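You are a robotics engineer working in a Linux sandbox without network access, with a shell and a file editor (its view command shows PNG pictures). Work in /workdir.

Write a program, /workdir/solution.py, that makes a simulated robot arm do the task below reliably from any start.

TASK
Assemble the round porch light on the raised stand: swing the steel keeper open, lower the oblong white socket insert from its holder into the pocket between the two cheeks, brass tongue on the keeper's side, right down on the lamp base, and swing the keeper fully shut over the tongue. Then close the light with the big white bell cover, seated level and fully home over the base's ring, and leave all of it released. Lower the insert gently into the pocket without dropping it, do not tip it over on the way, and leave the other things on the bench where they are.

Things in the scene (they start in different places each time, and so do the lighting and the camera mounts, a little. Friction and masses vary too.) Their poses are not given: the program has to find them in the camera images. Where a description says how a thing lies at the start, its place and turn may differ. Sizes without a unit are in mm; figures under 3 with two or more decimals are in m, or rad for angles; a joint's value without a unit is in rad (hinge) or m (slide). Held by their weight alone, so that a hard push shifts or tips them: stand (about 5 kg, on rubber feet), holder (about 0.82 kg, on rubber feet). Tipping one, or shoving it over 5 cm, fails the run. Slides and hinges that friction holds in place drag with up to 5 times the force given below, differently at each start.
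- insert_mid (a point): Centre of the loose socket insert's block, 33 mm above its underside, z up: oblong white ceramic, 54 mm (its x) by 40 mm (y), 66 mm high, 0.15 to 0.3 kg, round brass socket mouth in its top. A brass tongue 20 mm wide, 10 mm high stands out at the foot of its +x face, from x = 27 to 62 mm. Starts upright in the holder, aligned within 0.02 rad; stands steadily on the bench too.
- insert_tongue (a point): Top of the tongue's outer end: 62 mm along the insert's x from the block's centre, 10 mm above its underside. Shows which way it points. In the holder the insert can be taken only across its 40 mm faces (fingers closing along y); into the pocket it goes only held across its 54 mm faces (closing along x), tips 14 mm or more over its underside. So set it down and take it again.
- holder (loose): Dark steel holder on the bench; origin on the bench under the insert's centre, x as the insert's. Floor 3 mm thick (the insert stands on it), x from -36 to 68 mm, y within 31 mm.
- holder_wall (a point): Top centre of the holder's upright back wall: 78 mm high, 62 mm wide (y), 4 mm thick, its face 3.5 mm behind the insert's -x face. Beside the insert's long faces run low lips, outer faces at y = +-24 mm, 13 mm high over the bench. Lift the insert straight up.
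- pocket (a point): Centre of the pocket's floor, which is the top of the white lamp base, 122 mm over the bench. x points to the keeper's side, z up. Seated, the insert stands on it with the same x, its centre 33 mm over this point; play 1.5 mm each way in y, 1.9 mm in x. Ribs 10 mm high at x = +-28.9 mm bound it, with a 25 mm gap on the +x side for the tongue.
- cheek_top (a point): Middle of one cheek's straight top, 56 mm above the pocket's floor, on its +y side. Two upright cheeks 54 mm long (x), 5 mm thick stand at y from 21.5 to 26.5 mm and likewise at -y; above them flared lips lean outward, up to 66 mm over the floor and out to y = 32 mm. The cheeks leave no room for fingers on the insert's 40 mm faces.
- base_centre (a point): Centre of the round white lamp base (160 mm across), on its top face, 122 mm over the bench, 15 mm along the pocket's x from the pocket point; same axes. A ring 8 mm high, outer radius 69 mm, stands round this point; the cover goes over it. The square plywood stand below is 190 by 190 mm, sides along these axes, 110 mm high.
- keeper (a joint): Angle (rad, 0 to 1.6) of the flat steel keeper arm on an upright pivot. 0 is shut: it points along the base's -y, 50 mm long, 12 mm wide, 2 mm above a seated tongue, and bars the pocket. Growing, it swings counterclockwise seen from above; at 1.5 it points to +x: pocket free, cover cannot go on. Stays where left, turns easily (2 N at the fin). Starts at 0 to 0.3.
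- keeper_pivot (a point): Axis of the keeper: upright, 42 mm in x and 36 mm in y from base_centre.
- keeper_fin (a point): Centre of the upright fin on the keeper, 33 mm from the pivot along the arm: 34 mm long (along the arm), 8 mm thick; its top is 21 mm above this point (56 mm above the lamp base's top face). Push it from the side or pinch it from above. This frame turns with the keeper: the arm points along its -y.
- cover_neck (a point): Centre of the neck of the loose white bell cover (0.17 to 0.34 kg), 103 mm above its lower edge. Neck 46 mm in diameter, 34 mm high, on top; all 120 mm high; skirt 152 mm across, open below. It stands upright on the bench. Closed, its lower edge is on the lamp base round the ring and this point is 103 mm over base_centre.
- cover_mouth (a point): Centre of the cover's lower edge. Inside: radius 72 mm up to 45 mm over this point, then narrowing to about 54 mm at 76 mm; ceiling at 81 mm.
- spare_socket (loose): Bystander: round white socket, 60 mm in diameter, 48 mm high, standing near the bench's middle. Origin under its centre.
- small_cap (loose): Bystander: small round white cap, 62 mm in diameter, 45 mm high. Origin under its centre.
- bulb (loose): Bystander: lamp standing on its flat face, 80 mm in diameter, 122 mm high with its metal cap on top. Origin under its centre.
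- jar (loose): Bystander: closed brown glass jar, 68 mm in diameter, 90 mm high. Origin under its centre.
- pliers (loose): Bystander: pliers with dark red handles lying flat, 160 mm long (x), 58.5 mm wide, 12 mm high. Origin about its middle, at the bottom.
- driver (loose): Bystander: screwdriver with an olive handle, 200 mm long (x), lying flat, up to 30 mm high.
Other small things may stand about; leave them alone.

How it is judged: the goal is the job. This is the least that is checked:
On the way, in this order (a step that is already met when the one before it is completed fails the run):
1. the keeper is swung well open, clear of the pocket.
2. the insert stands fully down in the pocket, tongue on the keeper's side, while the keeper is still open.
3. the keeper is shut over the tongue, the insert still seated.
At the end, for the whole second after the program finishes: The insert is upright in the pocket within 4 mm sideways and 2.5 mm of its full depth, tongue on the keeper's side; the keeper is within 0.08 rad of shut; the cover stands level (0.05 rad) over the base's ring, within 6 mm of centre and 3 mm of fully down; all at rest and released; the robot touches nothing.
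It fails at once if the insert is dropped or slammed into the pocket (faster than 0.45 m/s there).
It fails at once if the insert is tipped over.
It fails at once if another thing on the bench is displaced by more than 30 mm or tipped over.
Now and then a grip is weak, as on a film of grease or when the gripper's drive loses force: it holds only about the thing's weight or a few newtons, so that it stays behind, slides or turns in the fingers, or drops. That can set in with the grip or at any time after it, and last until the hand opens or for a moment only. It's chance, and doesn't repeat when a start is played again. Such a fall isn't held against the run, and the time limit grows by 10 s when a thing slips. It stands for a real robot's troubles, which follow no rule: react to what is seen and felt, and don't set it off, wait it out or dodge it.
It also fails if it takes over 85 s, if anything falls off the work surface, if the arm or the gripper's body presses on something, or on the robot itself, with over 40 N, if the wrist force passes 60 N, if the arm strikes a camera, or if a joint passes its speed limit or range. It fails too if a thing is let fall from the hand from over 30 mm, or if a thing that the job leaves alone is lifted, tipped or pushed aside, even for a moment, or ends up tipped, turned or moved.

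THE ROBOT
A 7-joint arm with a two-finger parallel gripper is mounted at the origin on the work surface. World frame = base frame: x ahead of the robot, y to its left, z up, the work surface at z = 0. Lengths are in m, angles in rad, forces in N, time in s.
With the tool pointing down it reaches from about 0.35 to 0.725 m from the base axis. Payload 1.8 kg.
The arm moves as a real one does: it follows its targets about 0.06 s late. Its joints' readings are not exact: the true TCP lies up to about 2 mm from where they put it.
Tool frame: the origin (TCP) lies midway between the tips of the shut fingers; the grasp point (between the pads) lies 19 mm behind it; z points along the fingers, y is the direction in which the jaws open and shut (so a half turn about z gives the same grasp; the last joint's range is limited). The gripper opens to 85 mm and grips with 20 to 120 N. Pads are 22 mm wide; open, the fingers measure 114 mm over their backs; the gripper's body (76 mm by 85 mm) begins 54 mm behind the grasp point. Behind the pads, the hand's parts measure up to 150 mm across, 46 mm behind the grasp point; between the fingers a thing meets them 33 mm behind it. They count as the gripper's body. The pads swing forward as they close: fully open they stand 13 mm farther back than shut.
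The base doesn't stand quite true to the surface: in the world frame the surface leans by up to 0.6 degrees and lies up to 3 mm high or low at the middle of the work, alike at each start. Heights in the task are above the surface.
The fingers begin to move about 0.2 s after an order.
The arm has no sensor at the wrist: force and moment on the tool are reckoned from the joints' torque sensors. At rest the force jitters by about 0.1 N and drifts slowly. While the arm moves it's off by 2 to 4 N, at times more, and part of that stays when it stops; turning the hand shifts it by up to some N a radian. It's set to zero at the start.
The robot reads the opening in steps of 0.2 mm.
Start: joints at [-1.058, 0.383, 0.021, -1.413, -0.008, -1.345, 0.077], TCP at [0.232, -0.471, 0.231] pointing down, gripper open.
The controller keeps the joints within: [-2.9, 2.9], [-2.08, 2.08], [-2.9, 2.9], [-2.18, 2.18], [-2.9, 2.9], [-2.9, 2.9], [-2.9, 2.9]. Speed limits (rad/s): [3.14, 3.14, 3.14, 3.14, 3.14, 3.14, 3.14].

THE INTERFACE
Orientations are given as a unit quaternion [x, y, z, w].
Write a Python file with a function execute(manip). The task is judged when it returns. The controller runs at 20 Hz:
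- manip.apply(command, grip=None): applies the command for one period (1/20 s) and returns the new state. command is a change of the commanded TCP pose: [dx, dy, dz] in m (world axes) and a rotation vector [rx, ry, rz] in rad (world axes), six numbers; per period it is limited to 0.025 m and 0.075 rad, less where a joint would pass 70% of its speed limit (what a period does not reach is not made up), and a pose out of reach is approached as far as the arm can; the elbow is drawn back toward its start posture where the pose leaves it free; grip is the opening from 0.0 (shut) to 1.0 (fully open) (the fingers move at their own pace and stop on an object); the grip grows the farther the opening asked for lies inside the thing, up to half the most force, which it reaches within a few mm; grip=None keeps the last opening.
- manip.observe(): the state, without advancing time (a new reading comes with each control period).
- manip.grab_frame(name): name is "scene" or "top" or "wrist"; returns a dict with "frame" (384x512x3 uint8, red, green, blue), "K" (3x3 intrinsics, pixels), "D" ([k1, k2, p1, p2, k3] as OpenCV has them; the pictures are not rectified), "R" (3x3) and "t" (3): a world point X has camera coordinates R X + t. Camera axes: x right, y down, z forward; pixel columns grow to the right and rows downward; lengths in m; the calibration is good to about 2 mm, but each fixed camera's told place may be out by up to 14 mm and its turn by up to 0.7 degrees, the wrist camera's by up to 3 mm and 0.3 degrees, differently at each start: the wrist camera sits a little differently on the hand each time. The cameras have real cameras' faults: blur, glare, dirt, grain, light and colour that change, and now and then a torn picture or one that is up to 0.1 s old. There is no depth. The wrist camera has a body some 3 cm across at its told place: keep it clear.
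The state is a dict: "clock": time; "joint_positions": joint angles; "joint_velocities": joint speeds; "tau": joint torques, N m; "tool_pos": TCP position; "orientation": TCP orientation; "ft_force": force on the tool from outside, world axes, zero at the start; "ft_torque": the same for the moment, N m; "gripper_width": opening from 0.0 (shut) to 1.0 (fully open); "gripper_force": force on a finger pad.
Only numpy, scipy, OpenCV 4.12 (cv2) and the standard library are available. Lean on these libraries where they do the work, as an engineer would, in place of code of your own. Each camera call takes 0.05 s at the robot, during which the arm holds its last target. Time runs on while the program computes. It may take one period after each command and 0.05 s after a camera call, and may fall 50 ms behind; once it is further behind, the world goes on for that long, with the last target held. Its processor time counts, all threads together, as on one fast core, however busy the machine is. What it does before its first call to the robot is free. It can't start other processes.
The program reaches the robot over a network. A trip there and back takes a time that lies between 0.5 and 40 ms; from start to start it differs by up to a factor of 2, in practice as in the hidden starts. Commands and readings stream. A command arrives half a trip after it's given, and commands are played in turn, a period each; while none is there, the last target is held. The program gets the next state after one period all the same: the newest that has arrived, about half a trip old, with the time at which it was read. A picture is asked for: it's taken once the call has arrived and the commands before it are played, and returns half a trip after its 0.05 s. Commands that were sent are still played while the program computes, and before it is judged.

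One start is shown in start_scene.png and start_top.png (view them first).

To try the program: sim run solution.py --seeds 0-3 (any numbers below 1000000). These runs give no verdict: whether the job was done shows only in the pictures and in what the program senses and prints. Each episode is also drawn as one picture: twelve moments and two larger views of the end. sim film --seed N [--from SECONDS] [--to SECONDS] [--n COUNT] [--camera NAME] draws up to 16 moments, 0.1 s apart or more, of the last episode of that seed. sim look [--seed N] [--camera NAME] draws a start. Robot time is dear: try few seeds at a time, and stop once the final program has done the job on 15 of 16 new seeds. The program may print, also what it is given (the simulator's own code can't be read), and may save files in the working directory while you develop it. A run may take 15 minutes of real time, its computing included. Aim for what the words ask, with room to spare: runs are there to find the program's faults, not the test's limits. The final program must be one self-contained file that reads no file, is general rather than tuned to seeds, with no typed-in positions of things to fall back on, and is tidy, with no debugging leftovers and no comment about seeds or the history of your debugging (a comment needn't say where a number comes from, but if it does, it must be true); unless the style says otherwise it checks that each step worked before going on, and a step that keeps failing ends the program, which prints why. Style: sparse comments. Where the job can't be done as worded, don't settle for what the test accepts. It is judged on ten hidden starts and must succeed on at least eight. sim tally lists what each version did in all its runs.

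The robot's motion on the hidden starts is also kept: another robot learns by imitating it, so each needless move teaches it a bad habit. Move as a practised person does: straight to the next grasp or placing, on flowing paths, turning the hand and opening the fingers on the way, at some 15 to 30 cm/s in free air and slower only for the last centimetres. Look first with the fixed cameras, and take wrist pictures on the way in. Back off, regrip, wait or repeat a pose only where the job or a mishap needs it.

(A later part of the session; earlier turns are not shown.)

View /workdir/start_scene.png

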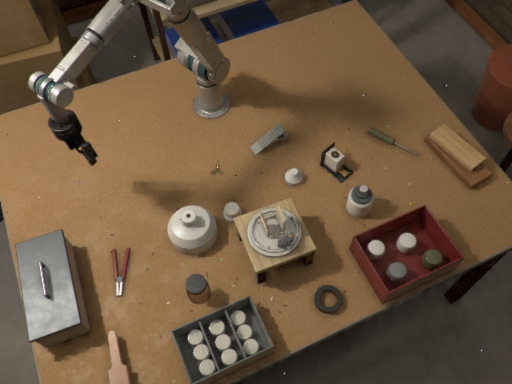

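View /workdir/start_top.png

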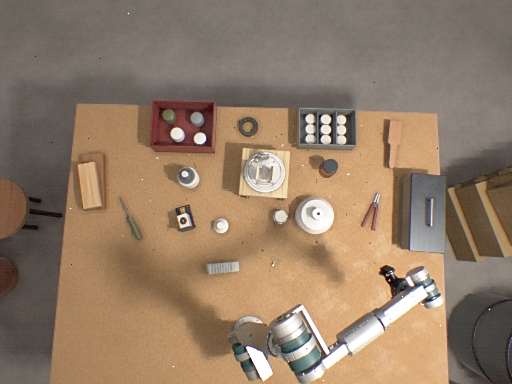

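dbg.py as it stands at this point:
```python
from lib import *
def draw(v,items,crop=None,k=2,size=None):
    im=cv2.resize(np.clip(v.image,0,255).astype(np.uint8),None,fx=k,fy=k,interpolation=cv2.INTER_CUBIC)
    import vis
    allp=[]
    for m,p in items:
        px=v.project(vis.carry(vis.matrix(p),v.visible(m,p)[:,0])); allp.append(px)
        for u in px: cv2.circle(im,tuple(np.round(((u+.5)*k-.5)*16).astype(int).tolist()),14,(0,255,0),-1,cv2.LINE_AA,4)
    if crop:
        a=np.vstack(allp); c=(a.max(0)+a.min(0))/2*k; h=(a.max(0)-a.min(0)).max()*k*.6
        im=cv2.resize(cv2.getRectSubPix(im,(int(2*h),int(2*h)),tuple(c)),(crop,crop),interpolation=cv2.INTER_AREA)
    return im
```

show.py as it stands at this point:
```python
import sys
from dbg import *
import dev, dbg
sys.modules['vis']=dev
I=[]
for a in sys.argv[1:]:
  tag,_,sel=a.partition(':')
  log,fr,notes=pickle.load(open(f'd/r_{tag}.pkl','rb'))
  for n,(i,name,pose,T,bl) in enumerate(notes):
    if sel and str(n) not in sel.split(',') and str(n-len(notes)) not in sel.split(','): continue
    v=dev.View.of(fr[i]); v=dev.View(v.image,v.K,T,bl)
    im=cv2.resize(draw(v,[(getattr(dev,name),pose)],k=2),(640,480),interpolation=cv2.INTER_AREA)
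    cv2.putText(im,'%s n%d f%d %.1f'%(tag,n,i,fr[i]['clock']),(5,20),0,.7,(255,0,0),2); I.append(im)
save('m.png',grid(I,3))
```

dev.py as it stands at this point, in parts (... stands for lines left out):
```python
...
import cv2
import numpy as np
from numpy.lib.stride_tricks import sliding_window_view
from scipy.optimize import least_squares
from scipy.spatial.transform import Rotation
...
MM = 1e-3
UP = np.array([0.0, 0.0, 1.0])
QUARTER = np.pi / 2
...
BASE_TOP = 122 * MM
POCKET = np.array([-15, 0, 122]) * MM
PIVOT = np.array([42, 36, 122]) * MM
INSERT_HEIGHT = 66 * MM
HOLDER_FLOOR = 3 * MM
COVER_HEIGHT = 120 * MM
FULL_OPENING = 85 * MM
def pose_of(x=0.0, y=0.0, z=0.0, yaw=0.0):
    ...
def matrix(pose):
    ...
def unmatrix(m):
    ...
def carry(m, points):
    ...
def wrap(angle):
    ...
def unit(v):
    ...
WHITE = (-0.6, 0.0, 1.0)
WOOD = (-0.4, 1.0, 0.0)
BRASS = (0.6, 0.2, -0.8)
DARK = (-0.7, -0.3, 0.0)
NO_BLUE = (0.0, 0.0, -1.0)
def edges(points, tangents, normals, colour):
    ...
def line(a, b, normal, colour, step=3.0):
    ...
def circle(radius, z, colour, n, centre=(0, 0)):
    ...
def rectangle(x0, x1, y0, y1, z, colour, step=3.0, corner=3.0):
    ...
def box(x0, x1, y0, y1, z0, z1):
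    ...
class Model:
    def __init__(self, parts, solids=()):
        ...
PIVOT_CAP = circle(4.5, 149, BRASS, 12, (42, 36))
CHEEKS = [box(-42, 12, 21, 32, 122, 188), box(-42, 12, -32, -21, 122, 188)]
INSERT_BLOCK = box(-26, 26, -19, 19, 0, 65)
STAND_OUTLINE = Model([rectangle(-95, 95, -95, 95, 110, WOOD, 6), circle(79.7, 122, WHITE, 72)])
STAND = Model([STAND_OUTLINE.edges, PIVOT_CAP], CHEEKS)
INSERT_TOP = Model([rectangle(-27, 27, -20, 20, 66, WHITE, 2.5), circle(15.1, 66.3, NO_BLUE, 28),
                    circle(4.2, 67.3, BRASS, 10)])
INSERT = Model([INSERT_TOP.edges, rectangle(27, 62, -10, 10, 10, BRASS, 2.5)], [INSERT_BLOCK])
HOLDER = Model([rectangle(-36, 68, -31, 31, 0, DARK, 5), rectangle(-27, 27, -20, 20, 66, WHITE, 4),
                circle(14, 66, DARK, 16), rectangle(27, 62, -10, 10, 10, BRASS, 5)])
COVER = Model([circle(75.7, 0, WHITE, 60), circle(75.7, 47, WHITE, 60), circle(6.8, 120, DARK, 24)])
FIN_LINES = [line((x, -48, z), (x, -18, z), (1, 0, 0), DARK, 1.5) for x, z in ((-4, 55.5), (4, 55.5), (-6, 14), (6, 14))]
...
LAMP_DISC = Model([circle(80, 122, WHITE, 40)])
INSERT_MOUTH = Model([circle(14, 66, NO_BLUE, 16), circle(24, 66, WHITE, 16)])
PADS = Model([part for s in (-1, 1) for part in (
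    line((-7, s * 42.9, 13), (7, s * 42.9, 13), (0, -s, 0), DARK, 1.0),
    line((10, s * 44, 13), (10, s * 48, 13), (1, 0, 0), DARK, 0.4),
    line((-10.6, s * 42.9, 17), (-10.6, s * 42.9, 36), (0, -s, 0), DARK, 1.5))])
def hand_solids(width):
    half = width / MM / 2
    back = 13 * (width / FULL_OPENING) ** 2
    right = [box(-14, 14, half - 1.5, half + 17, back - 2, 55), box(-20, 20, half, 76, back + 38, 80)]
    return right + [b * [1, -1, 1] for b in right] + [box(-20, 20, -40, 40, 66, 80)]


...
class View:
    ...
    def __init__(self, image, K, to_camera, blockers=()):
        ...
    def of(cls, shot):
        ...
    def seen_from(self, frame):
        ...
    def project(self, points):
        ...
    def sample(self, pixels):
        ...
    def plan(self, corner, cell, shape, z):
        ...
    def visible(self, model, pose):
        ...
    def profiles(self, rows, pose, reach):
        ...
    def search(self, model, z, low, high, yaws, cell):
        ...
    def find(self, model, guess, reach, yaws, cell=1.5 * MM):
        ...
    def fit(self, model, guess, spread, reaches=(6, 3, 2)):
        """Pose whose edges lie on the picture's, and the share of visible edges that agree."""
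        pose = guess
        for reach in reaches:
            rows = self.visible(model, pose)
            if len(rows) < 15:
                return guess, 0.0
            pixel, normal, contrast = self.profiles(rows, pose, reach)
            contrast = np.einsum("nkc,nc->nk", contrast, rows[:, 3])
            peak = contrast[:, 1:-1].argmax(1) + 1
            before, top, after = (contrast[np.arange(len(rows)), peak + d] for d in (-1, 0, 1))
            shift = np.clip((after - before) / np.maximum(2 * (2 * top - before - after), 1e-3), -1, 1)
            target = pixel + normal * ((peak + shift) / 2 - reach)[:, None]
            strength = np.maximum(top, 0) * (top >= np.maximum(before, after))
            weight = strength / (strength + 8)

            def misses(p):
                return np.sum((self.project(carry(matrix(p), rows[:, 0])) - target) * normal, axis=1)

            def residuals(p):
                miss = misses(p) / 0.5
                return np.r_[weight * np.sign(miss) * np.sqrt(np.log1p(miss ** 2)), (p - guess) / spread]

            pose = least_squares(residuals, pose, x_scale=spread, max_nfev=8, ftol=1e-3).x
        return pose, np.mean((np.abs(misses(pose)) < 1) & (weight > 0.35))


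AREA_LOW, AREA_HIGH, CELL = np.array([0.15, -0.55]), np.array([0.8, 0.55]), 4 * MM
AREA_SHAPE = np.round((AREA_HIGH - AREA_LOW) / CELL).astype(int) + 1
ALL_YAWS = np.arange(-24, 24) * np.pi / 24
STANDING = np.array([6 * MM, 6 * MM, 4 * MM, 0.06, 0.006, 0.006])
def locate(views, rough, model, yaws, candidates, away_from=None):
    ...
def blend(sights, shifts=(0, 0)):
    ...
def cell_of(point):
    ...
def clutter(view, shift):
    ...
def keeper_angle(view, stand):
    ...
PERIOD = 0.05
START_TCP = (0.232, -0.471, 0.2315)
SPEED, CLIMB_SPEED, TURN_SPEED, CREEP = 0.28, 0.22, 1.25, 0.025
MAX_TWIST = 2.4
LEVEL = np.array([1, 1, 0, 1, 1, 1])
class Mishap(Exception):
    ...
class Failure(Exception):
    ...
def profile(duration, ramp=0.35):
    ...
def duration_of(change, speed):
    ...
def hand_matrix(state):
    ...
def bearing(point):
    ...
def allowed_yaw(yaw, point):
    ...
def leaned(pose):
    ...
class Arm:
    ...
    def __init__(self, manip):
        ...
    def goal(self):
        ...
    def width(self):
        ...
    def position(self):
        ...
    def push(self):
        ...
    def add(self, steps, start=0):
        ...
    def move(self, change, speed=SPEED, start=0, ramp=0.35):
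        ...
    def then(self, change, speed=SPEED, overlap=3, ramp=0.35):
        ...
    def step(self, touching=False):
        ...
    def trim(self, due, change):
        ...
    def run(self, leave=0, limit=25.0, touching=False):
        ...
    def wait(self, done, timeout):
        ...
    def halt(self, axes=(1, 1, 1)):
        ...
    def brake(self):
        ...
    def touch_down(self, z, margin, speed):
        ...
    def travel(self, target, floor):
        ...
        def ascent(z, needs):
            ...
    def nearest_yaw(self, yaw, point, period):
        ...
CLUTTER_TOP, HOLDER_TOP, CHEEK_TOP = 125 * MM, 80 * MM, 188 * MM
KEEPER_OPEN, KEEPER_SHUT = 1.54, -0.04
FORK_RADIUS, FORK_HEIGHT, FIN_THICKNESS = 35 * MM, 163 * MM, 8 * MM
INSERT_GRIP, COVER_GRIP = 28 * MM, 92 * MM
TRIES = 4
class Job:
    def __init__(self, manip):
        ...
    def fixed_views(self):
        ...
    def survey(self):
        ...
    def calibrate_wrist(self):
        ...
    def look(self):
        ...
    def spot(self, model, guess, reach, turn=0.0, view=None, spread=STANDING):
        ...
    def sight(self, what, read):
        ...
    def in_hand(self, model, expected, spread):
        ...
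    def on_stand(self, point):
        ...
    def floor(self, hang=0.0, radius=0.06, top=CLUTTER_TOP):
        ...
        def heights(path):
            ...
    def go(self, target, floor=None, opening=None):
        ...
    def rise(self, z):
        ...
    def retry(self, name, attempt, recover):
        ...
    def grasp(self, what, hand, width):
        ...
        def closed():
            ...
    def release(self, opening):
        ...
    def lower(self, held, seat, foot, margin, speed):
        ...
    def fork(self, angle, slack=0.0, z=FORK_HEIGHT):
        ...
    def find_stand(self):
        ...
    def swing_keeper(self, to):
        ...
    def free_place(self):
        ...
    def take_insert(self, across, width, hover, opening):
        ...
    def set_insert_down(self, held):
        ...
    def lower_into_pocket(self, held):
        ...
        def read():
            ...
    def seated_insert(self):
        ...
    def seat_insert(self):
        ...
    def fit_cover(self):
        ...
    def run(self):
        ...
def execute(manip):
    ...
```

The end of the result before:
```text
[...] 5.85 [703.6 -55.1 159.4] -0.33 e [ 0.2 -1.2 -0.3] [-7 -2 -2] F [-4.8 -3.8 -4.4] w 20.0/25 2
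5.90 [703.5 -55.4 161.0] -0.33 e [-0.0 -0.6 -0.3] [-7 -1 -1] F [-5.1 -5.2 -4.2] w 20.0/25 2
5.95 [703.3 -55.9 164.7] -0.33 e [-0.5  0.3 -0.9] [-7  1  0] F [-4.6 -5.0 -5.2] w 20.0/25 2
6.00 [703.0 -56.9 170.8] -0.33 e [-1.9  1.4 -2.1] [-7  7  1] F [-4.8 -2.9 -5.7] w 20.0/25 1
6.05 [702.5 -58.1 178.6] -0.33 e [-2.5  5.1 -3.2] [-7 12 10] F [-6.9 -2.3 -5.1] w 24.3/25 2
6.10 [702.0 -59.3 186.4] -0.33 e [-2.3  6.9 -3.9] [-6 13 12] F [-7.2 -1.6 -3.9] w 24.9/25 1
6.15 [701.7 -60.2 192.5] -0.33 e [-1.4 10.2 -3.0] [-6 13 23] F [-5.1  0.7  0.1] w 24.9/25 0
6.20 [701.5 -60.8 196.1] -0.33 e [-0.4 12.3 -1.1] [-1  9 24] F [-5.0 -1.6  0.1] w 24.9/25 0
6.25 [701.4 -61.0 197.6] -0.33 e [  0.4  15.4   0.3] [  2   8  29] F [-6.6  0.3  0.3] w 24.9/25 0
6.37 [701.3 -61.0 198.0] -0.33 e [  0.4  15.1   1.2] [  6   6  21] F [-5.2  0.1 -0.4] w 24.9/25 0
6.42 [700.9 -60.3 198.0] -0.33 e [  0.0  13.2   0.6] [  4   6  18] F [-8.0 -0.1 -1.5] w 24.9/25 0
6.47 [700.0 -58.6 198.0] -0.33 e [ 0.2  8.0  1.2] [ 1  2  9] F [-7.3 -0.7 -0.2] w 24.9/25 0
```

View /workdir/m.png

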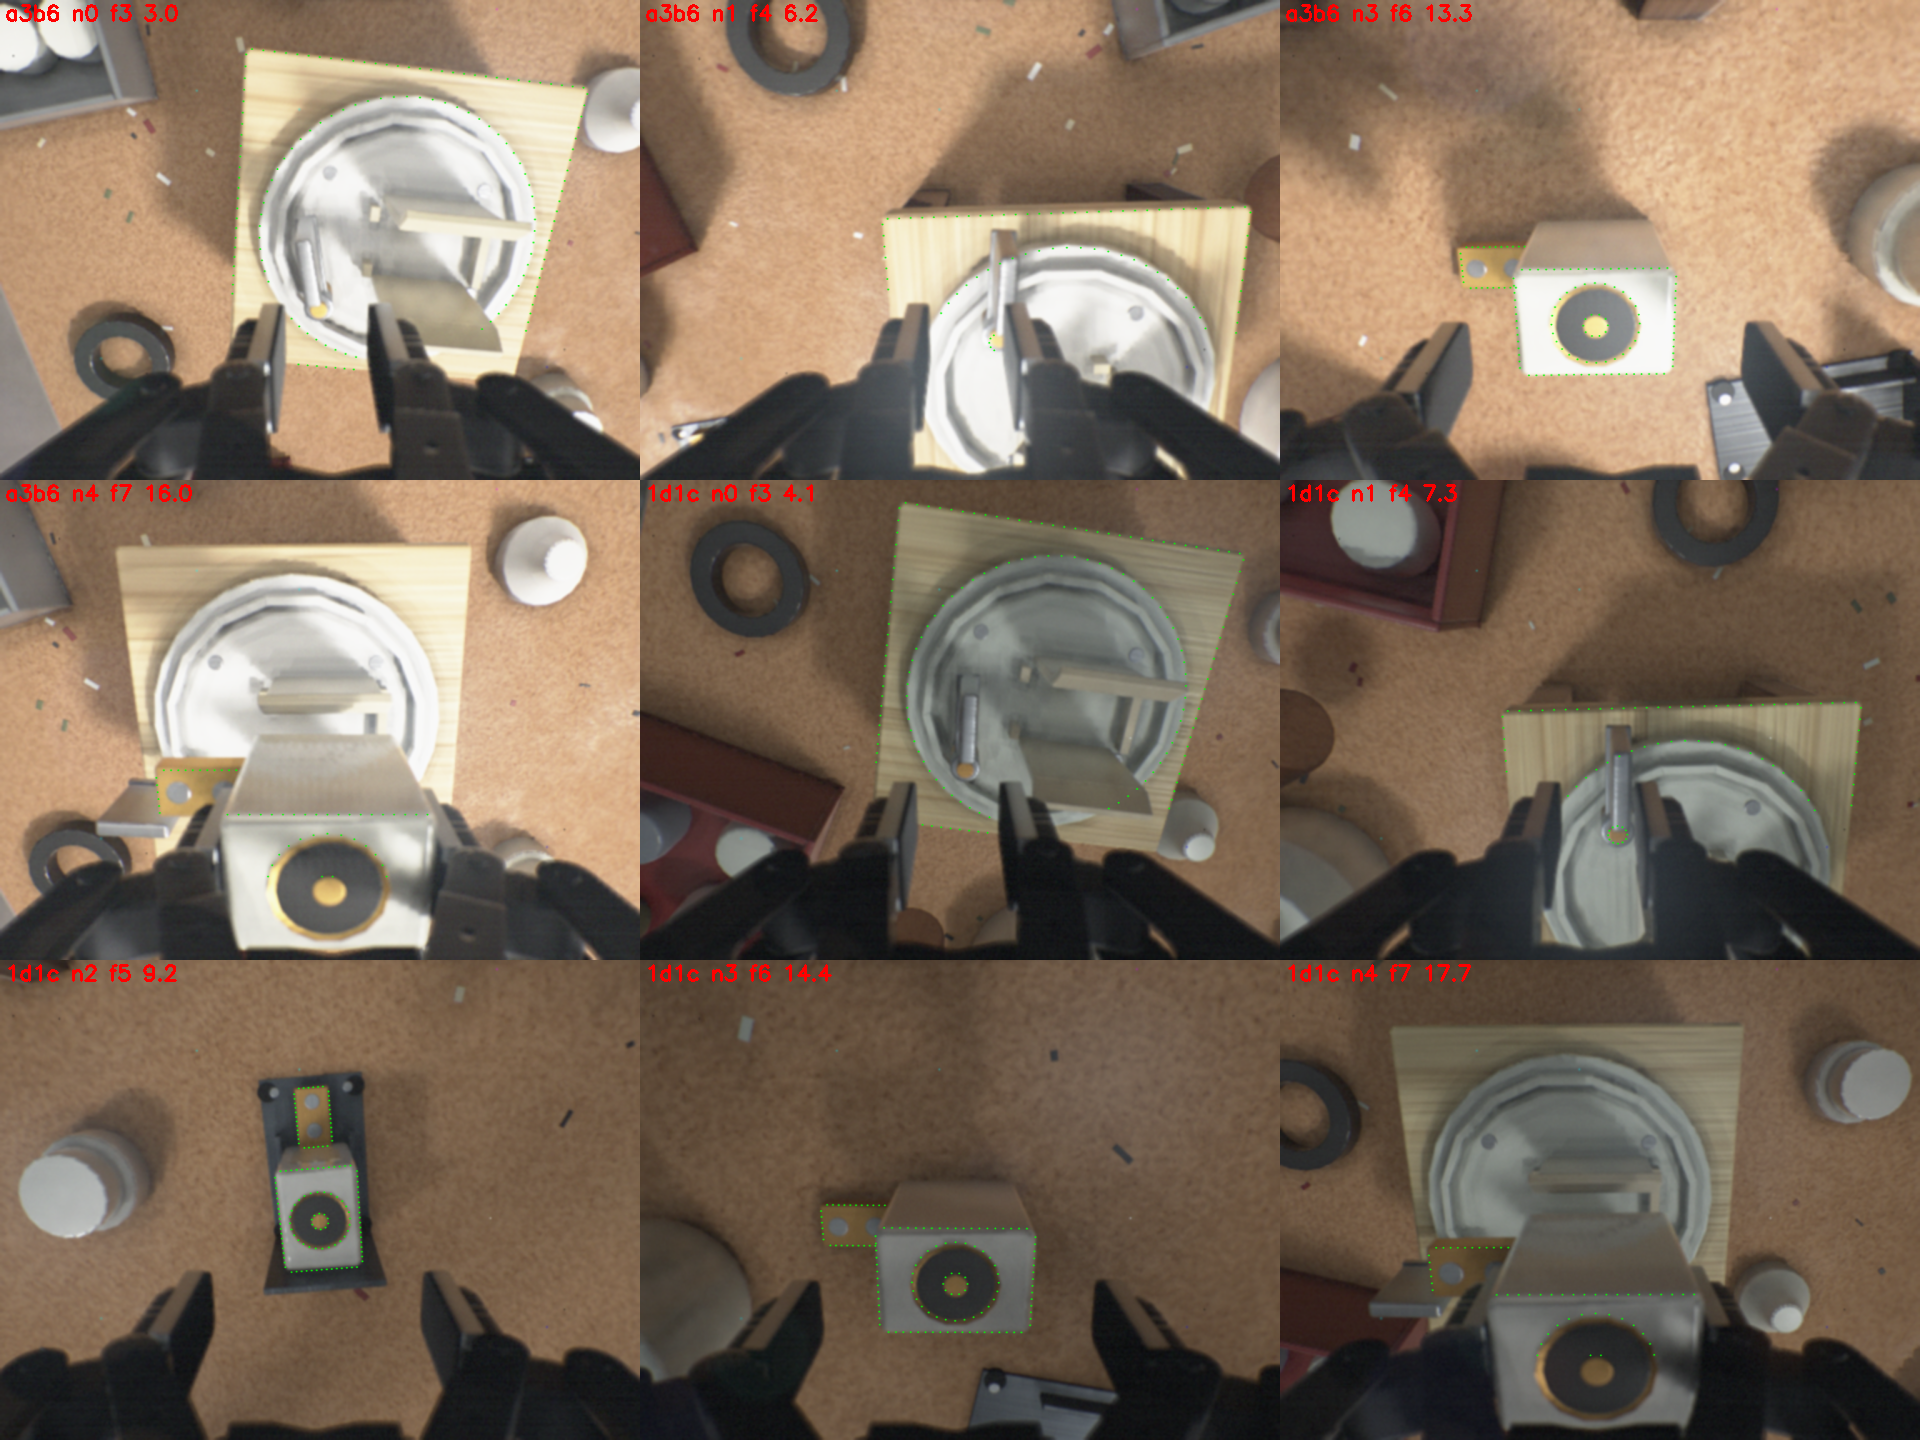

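```bash
cd /workdir; sed -i 's/box(-20, 20, -40, 40, 66, 80)/box(-20, 20, -40, 40, 86, 95)/; s/box(-20, 20, half, 76, back + 38, 80)/box(-20, 20, half + 2, 76, back + 38, 80)/' dev.py; cat > t4.py <<'E'
from dbg import *
import dev,sys
from dev import *
sys.modules['vis']=dev
np.set_printoptions(precision=1,suppress=True,linewidth=170)
def views(tag):
    log,fr,notes=pickle.load(open(f'd/r_{tag}.pkl','rb'))
    for i,name,pose,T,bl in notes:
        v=View.of(fr[i]); yield name,pose,View(v.image,v.K,T,bl)
I=[]
def mk(r,z,rp,zp,colour=NO_BLUE): return [circle(r,z,colour,28),circle(rp,zp,BRASS,14)]
tongue=rectangle(27,62,-10,10,10,BRASS,2.5)
for tag in ('8048','a3b6','1d1c'):
    seen=0
    for name,pose,v in views(tag):
        if name!='INSERT': continue
        inh=abs(pose[0])<.05
        if inh:
            seen+=1
            if seen%4!=1: continue
            v.blockers=[(np.eye(4),hand_solids(.0532))]; pose=pose_of(0,0,-.024,QUARTER)
            m=Model(mk(15.1,66.3,4.2,67.3)+[tongue],[INSERT_BLOCK])
            p0,s=v.find(m,pose,.01,[QUARTER],.002)
            p,q=v.fit(m,p0,np.array([3 * MM, 0.5 * MM, 4 * MM, 0.004, 0.004, 0.03])); print(tag,'hand',p*1e3,s,q); I.append(draw(v,[(m,p)],640,4)); pose=p
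        else: I.append(draw(v,[(INSERT,pose)],640,4)); print(tag,pose*1e3)
        sp=np.array([.003,.003,1e-5,1e-4,1e-4,1e-4])
        out=[]
        for nm,r,z,c,n in (('out',15.1,66.3,NO_BLUE,28),('in',13.9,66.3,(-.7,-.1,.6),28),('pin',4.2,67.3,BRASS,20)):
            m=Model([circle(r,z,c,n)]); p,q=v.fit(m,pose,sp,(3,2))
            rows=m.edges; px,nr,con=v.profiles(rows,p,3); k=np.einsum('nkc,nc->nk',con,rows[:,3]).argmax(1)/2-3
            d=(v.to_camera@np.r_[carry(matrix(p),[0,0,.066]),1])[2]
            print('    ',nm,(p-pose)[:2]*1e3,'dr %.2f'%(np.mean(k)*d/368*1e3),round(q,2),end='')
        print()
save('m.png',grid(I[1:10],3))
E
python3 t4.py
```

View /workdir/m.png

```text
8048 [ 530.6  246.8   -2.2 -110.4  -17.3    5.5]
     out [-0.7 -0.1] dr 0.04 0.89     in [-0.6 -0.4] dr -0.49 0.68     pin [-0.4  0.1] dr 0.28 1.0
8048 [ 621.   127.8   -4.7 -296.2   -9.8    2.1]
     out [0.3 0.4] dr 0.21 0.5     in [0. 1.] dr -0.23 0.86     pin [0.1 0.8] dr 0.08 1.0
8048 hand [   0.8    1.5  -22.4 1569.9   -1.7  -35.5] 0.3049516 0.32786885245901637
     out [ 0.1 -0.1] dr -0.30 0.21     in [-1.1 -0.6] dr 0.06 0.18     pin [-0.3  0. ] dr 0.05 0.1
a3b6 [ 530.1  246.5   -2.9 -106.4  -16.4    5.2]
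     out [-0.6 -0.1] dr 0.10 0.93     in [-0.4 -0.4] dr -0.44 0.75     pin [-0.4 -0.1] dr 0.14 1.0
a3b6 [ 627.7  128.4   -4.9 -290.6   -2.     2.3]
     out [0.2 0.4] dr 0.13 0.5     in [-0.   0.9] dr -0.25 0.82     pin [0.1 0.6] dr 0.14 1.0
a3b6 hand [   5.6   -0.4  -20.5 1568.7    0.7  -43.2] 0.5512791 0.7049180327868853
     out [-0.1  0.3] dr 0.34 0.46     in [-0.2  0.6] dr -0.19 0.64     pin [ 0. -0.] dr 0.00 1.0
a3b6 hand [   5.8   -0.3  -20.8 1569.2   -0.4  -48.4] 0.53851104 0.6557377049180327
     out [0.  0.1] dr 0.27 0.39     in [-0.3  0.5] dr -0.28 0.64     pin [-0.  -0.1] dr 0.02 1.0
a3b6 hand [   5.9   -0.3  -20.6 1569.1    0.2  -47.1] 0.5436659 0.6612903225806451
     out [-0.1  0.3] dr 0.37 0.36     in [-0.2  0.4] dr -0.34 0.61     pin [ 0. -0.] dr -0.02 1.0
1d1c [ 454.1 -239.5   -0.9   64.6   -6.3    1.5]
     out [-0.2 -0. ] dr 0.20 1.0     in [0.  0.7] dr -0.54 0.57     pin [0.  0.1] dr -0.11 1.0
1d1c [ 559.  -342.2   -6.   247.9   -7.6    1.9]
     out [-0.2  0.5] dr 0.45 0.5     in [-0.6  1. ] dr -0.24 0.96     pin [-0.3  0.8] dr -0.04 1.0
1d1c hand [  -0.4   -0.1  -21.4 1570.9    0.7   21. ] 0.46064734 0.6610169491525424
     out [-0.1  0.1] dr 0.04 0.96     in [-0.4 -0.6] dr -0.47 0.43     pin [ 0.3 -0.2] dr -0.11 1.0
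1d1c hand [  -0.6   -0.1  -21.5 1570.9    0.7   22.4] 0.46236205 0.6779661016949152
     out [-0.2  0.1] dr 0.06 0.96     in [-0.5 -0.6] dr -0.46 0.46     pin [ 0.3 -0.1] dr -0.11 1.0
1d1c hand [  -0.6   -0.1  -21.5 1570.9    1.2   22.9] 0.46858743 0.6610169491525424
     out [-0.1  0.1] dr 0.07 0.96     in [-0.4 -0.6] dr -0.45 0.46     pin [ 0.3 -0.2] dr -0.14 1.0
```

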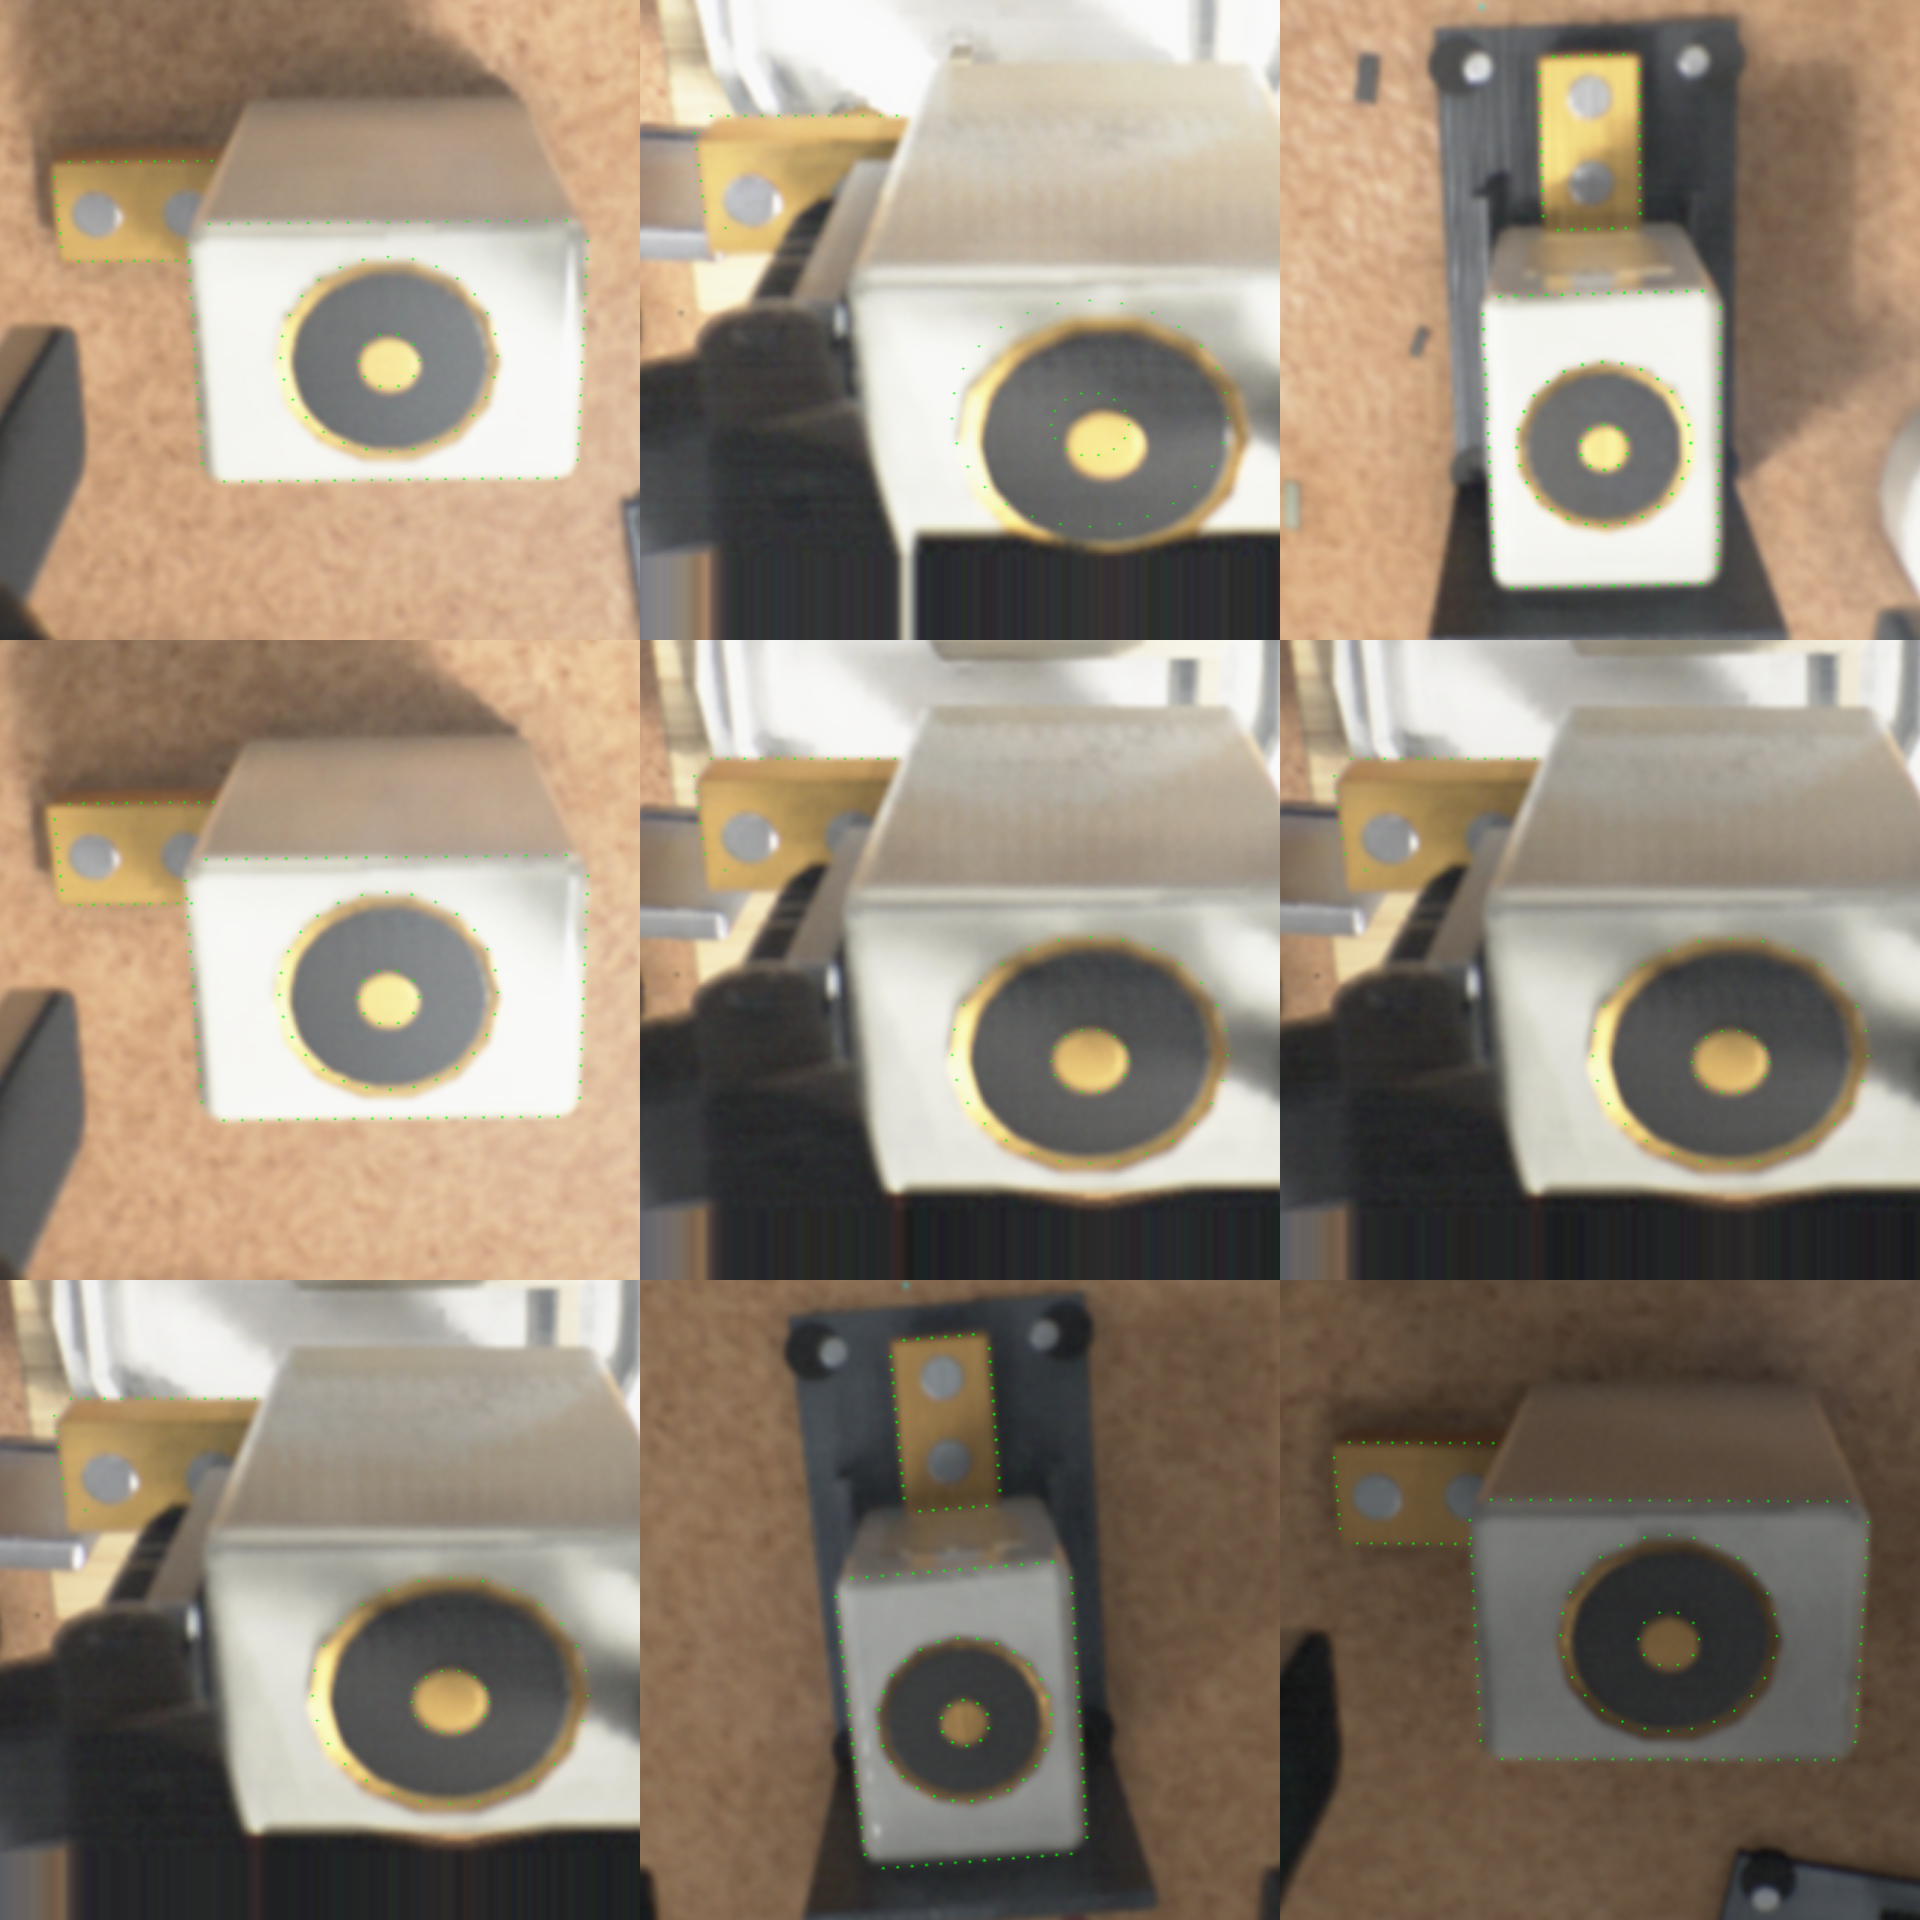

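```bash
cd /workdir; cat > t5.py <<'E'
from dbg import *
import dev,sys
from dev import *
sys.modules['vis']=dev
np.set_printoptions(precision=2,suppress=True,linewidth=170)
log,fr=pickle.load(open('d/survey.pkl','rb'))
mount=View.of(fr[0]).to_camera@hand_matrix(fr[0]['s']); true=mount@matrix(np.array([-1.2,-1.9,1.3,1.5,0,0])*1e-3)
V=[]
for i in range(12,16):
    v=View.of(fr[i]); hand=np.linalg.inv(v.to_camera)@mount
    V.append(View(v.image,v.K,true@np.linalg.inv(hand),[(hand,hand_solids(.085))]))
for tag in ('8048','a3b6'):
    l,f,notes=pickle.load(open(f'd/r_{tag}.pkl','rb')); i,name,pose,T,bl=notes[2]; v=View.of(f[i]); V.append(View(v.image,v.K,T,bl))
H=Model([rectangle(-36,68,-31,31,2,DARK,2,10),line((-34.5,-28,78),(-34.5,28,78),(-1,0,0),DARK),line((-34,31,10),(-34,31,75),(0,1,0),DARK),line((-34,-31,10),(-34,-31,75),(0,-1,0),DARK),rectangle(27,62,-10,10,13,BRASS,1.5)],[box(-28,28,-21,21,3,69),box(-34,-31,-30,30,0,77)])
P=[];I=[]
for v in V:
    p,q=v.fit(H,pose_of(.5302,.2467,-.004,-.108),np.array([.003,.003,.003,.02,.003,.003]));print(p*1e3,q);P.append(p);I.append(draw(v,[(H,p)],600,4))
save('m.png',grid(I,3))
for nm,r,z,c in (('out',15.2,70.5,NO_BLUE),('in',13.6,70.5,(-.7,-.1,.6)),('pin',4.2,71,BRASS)):
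    x=np.array([r,z,0,0.])
    for it in range(3):
        obs=[]
        for v,p in zip(V,P):
            rows=circle(x[0],x[1],c,40,x[2:]);px,n,con=v.profiles(rows,p,3);k=np.einsum('nkc,nc->nk',con,rows[:,3]).argmax(1)/2-3;obs.append((px+n*k[:,None],n))
        f=lambda x:np.concatenate([((v.project(carry(matrix(p),circle(x[0],x[1],c,40,x[2:])[:,0]))-t)*n).sum(1) for v,p,(t,n) in zip(V,P,obs)])
        s=least_squares(f,x,loss='cauchy',f_scale=.5);x=s.x
    print(nm,x-[0,3,0,0],np.median(np.abs(s.fun)))
E
python3 t5.py
```

```text
[ 530.57  247.79   -0.32 -107.79    1.6     2.53] 0.986046511627907
[ 530.99  246.98   -0.36 -110.84    1.5     4.65] 0.9674418604651163
[ 528.7   247.65   -1.04 -108.6     1.21    1.53] 0.9671052631578947
[ 527.97  246.44   -0.56 -105.7    -1.92    0.92] 0.9457364341085271
[ 530.97  246.92   -0.06 -111.53    1.52    5.11] 0.9813953488372092
[ 530.3   246.73   -1.02 -107.7     2.32    2.59] 0.9255813953488372
out [14.86 66.85  0.05 -0.26] 0.45740075167938865
in [13.08 66.6  -0.11 -0.06] 0.47182780163297566
pin [ 4.27 67.09 -0.12 -0.12] 0.045054376980898744
```

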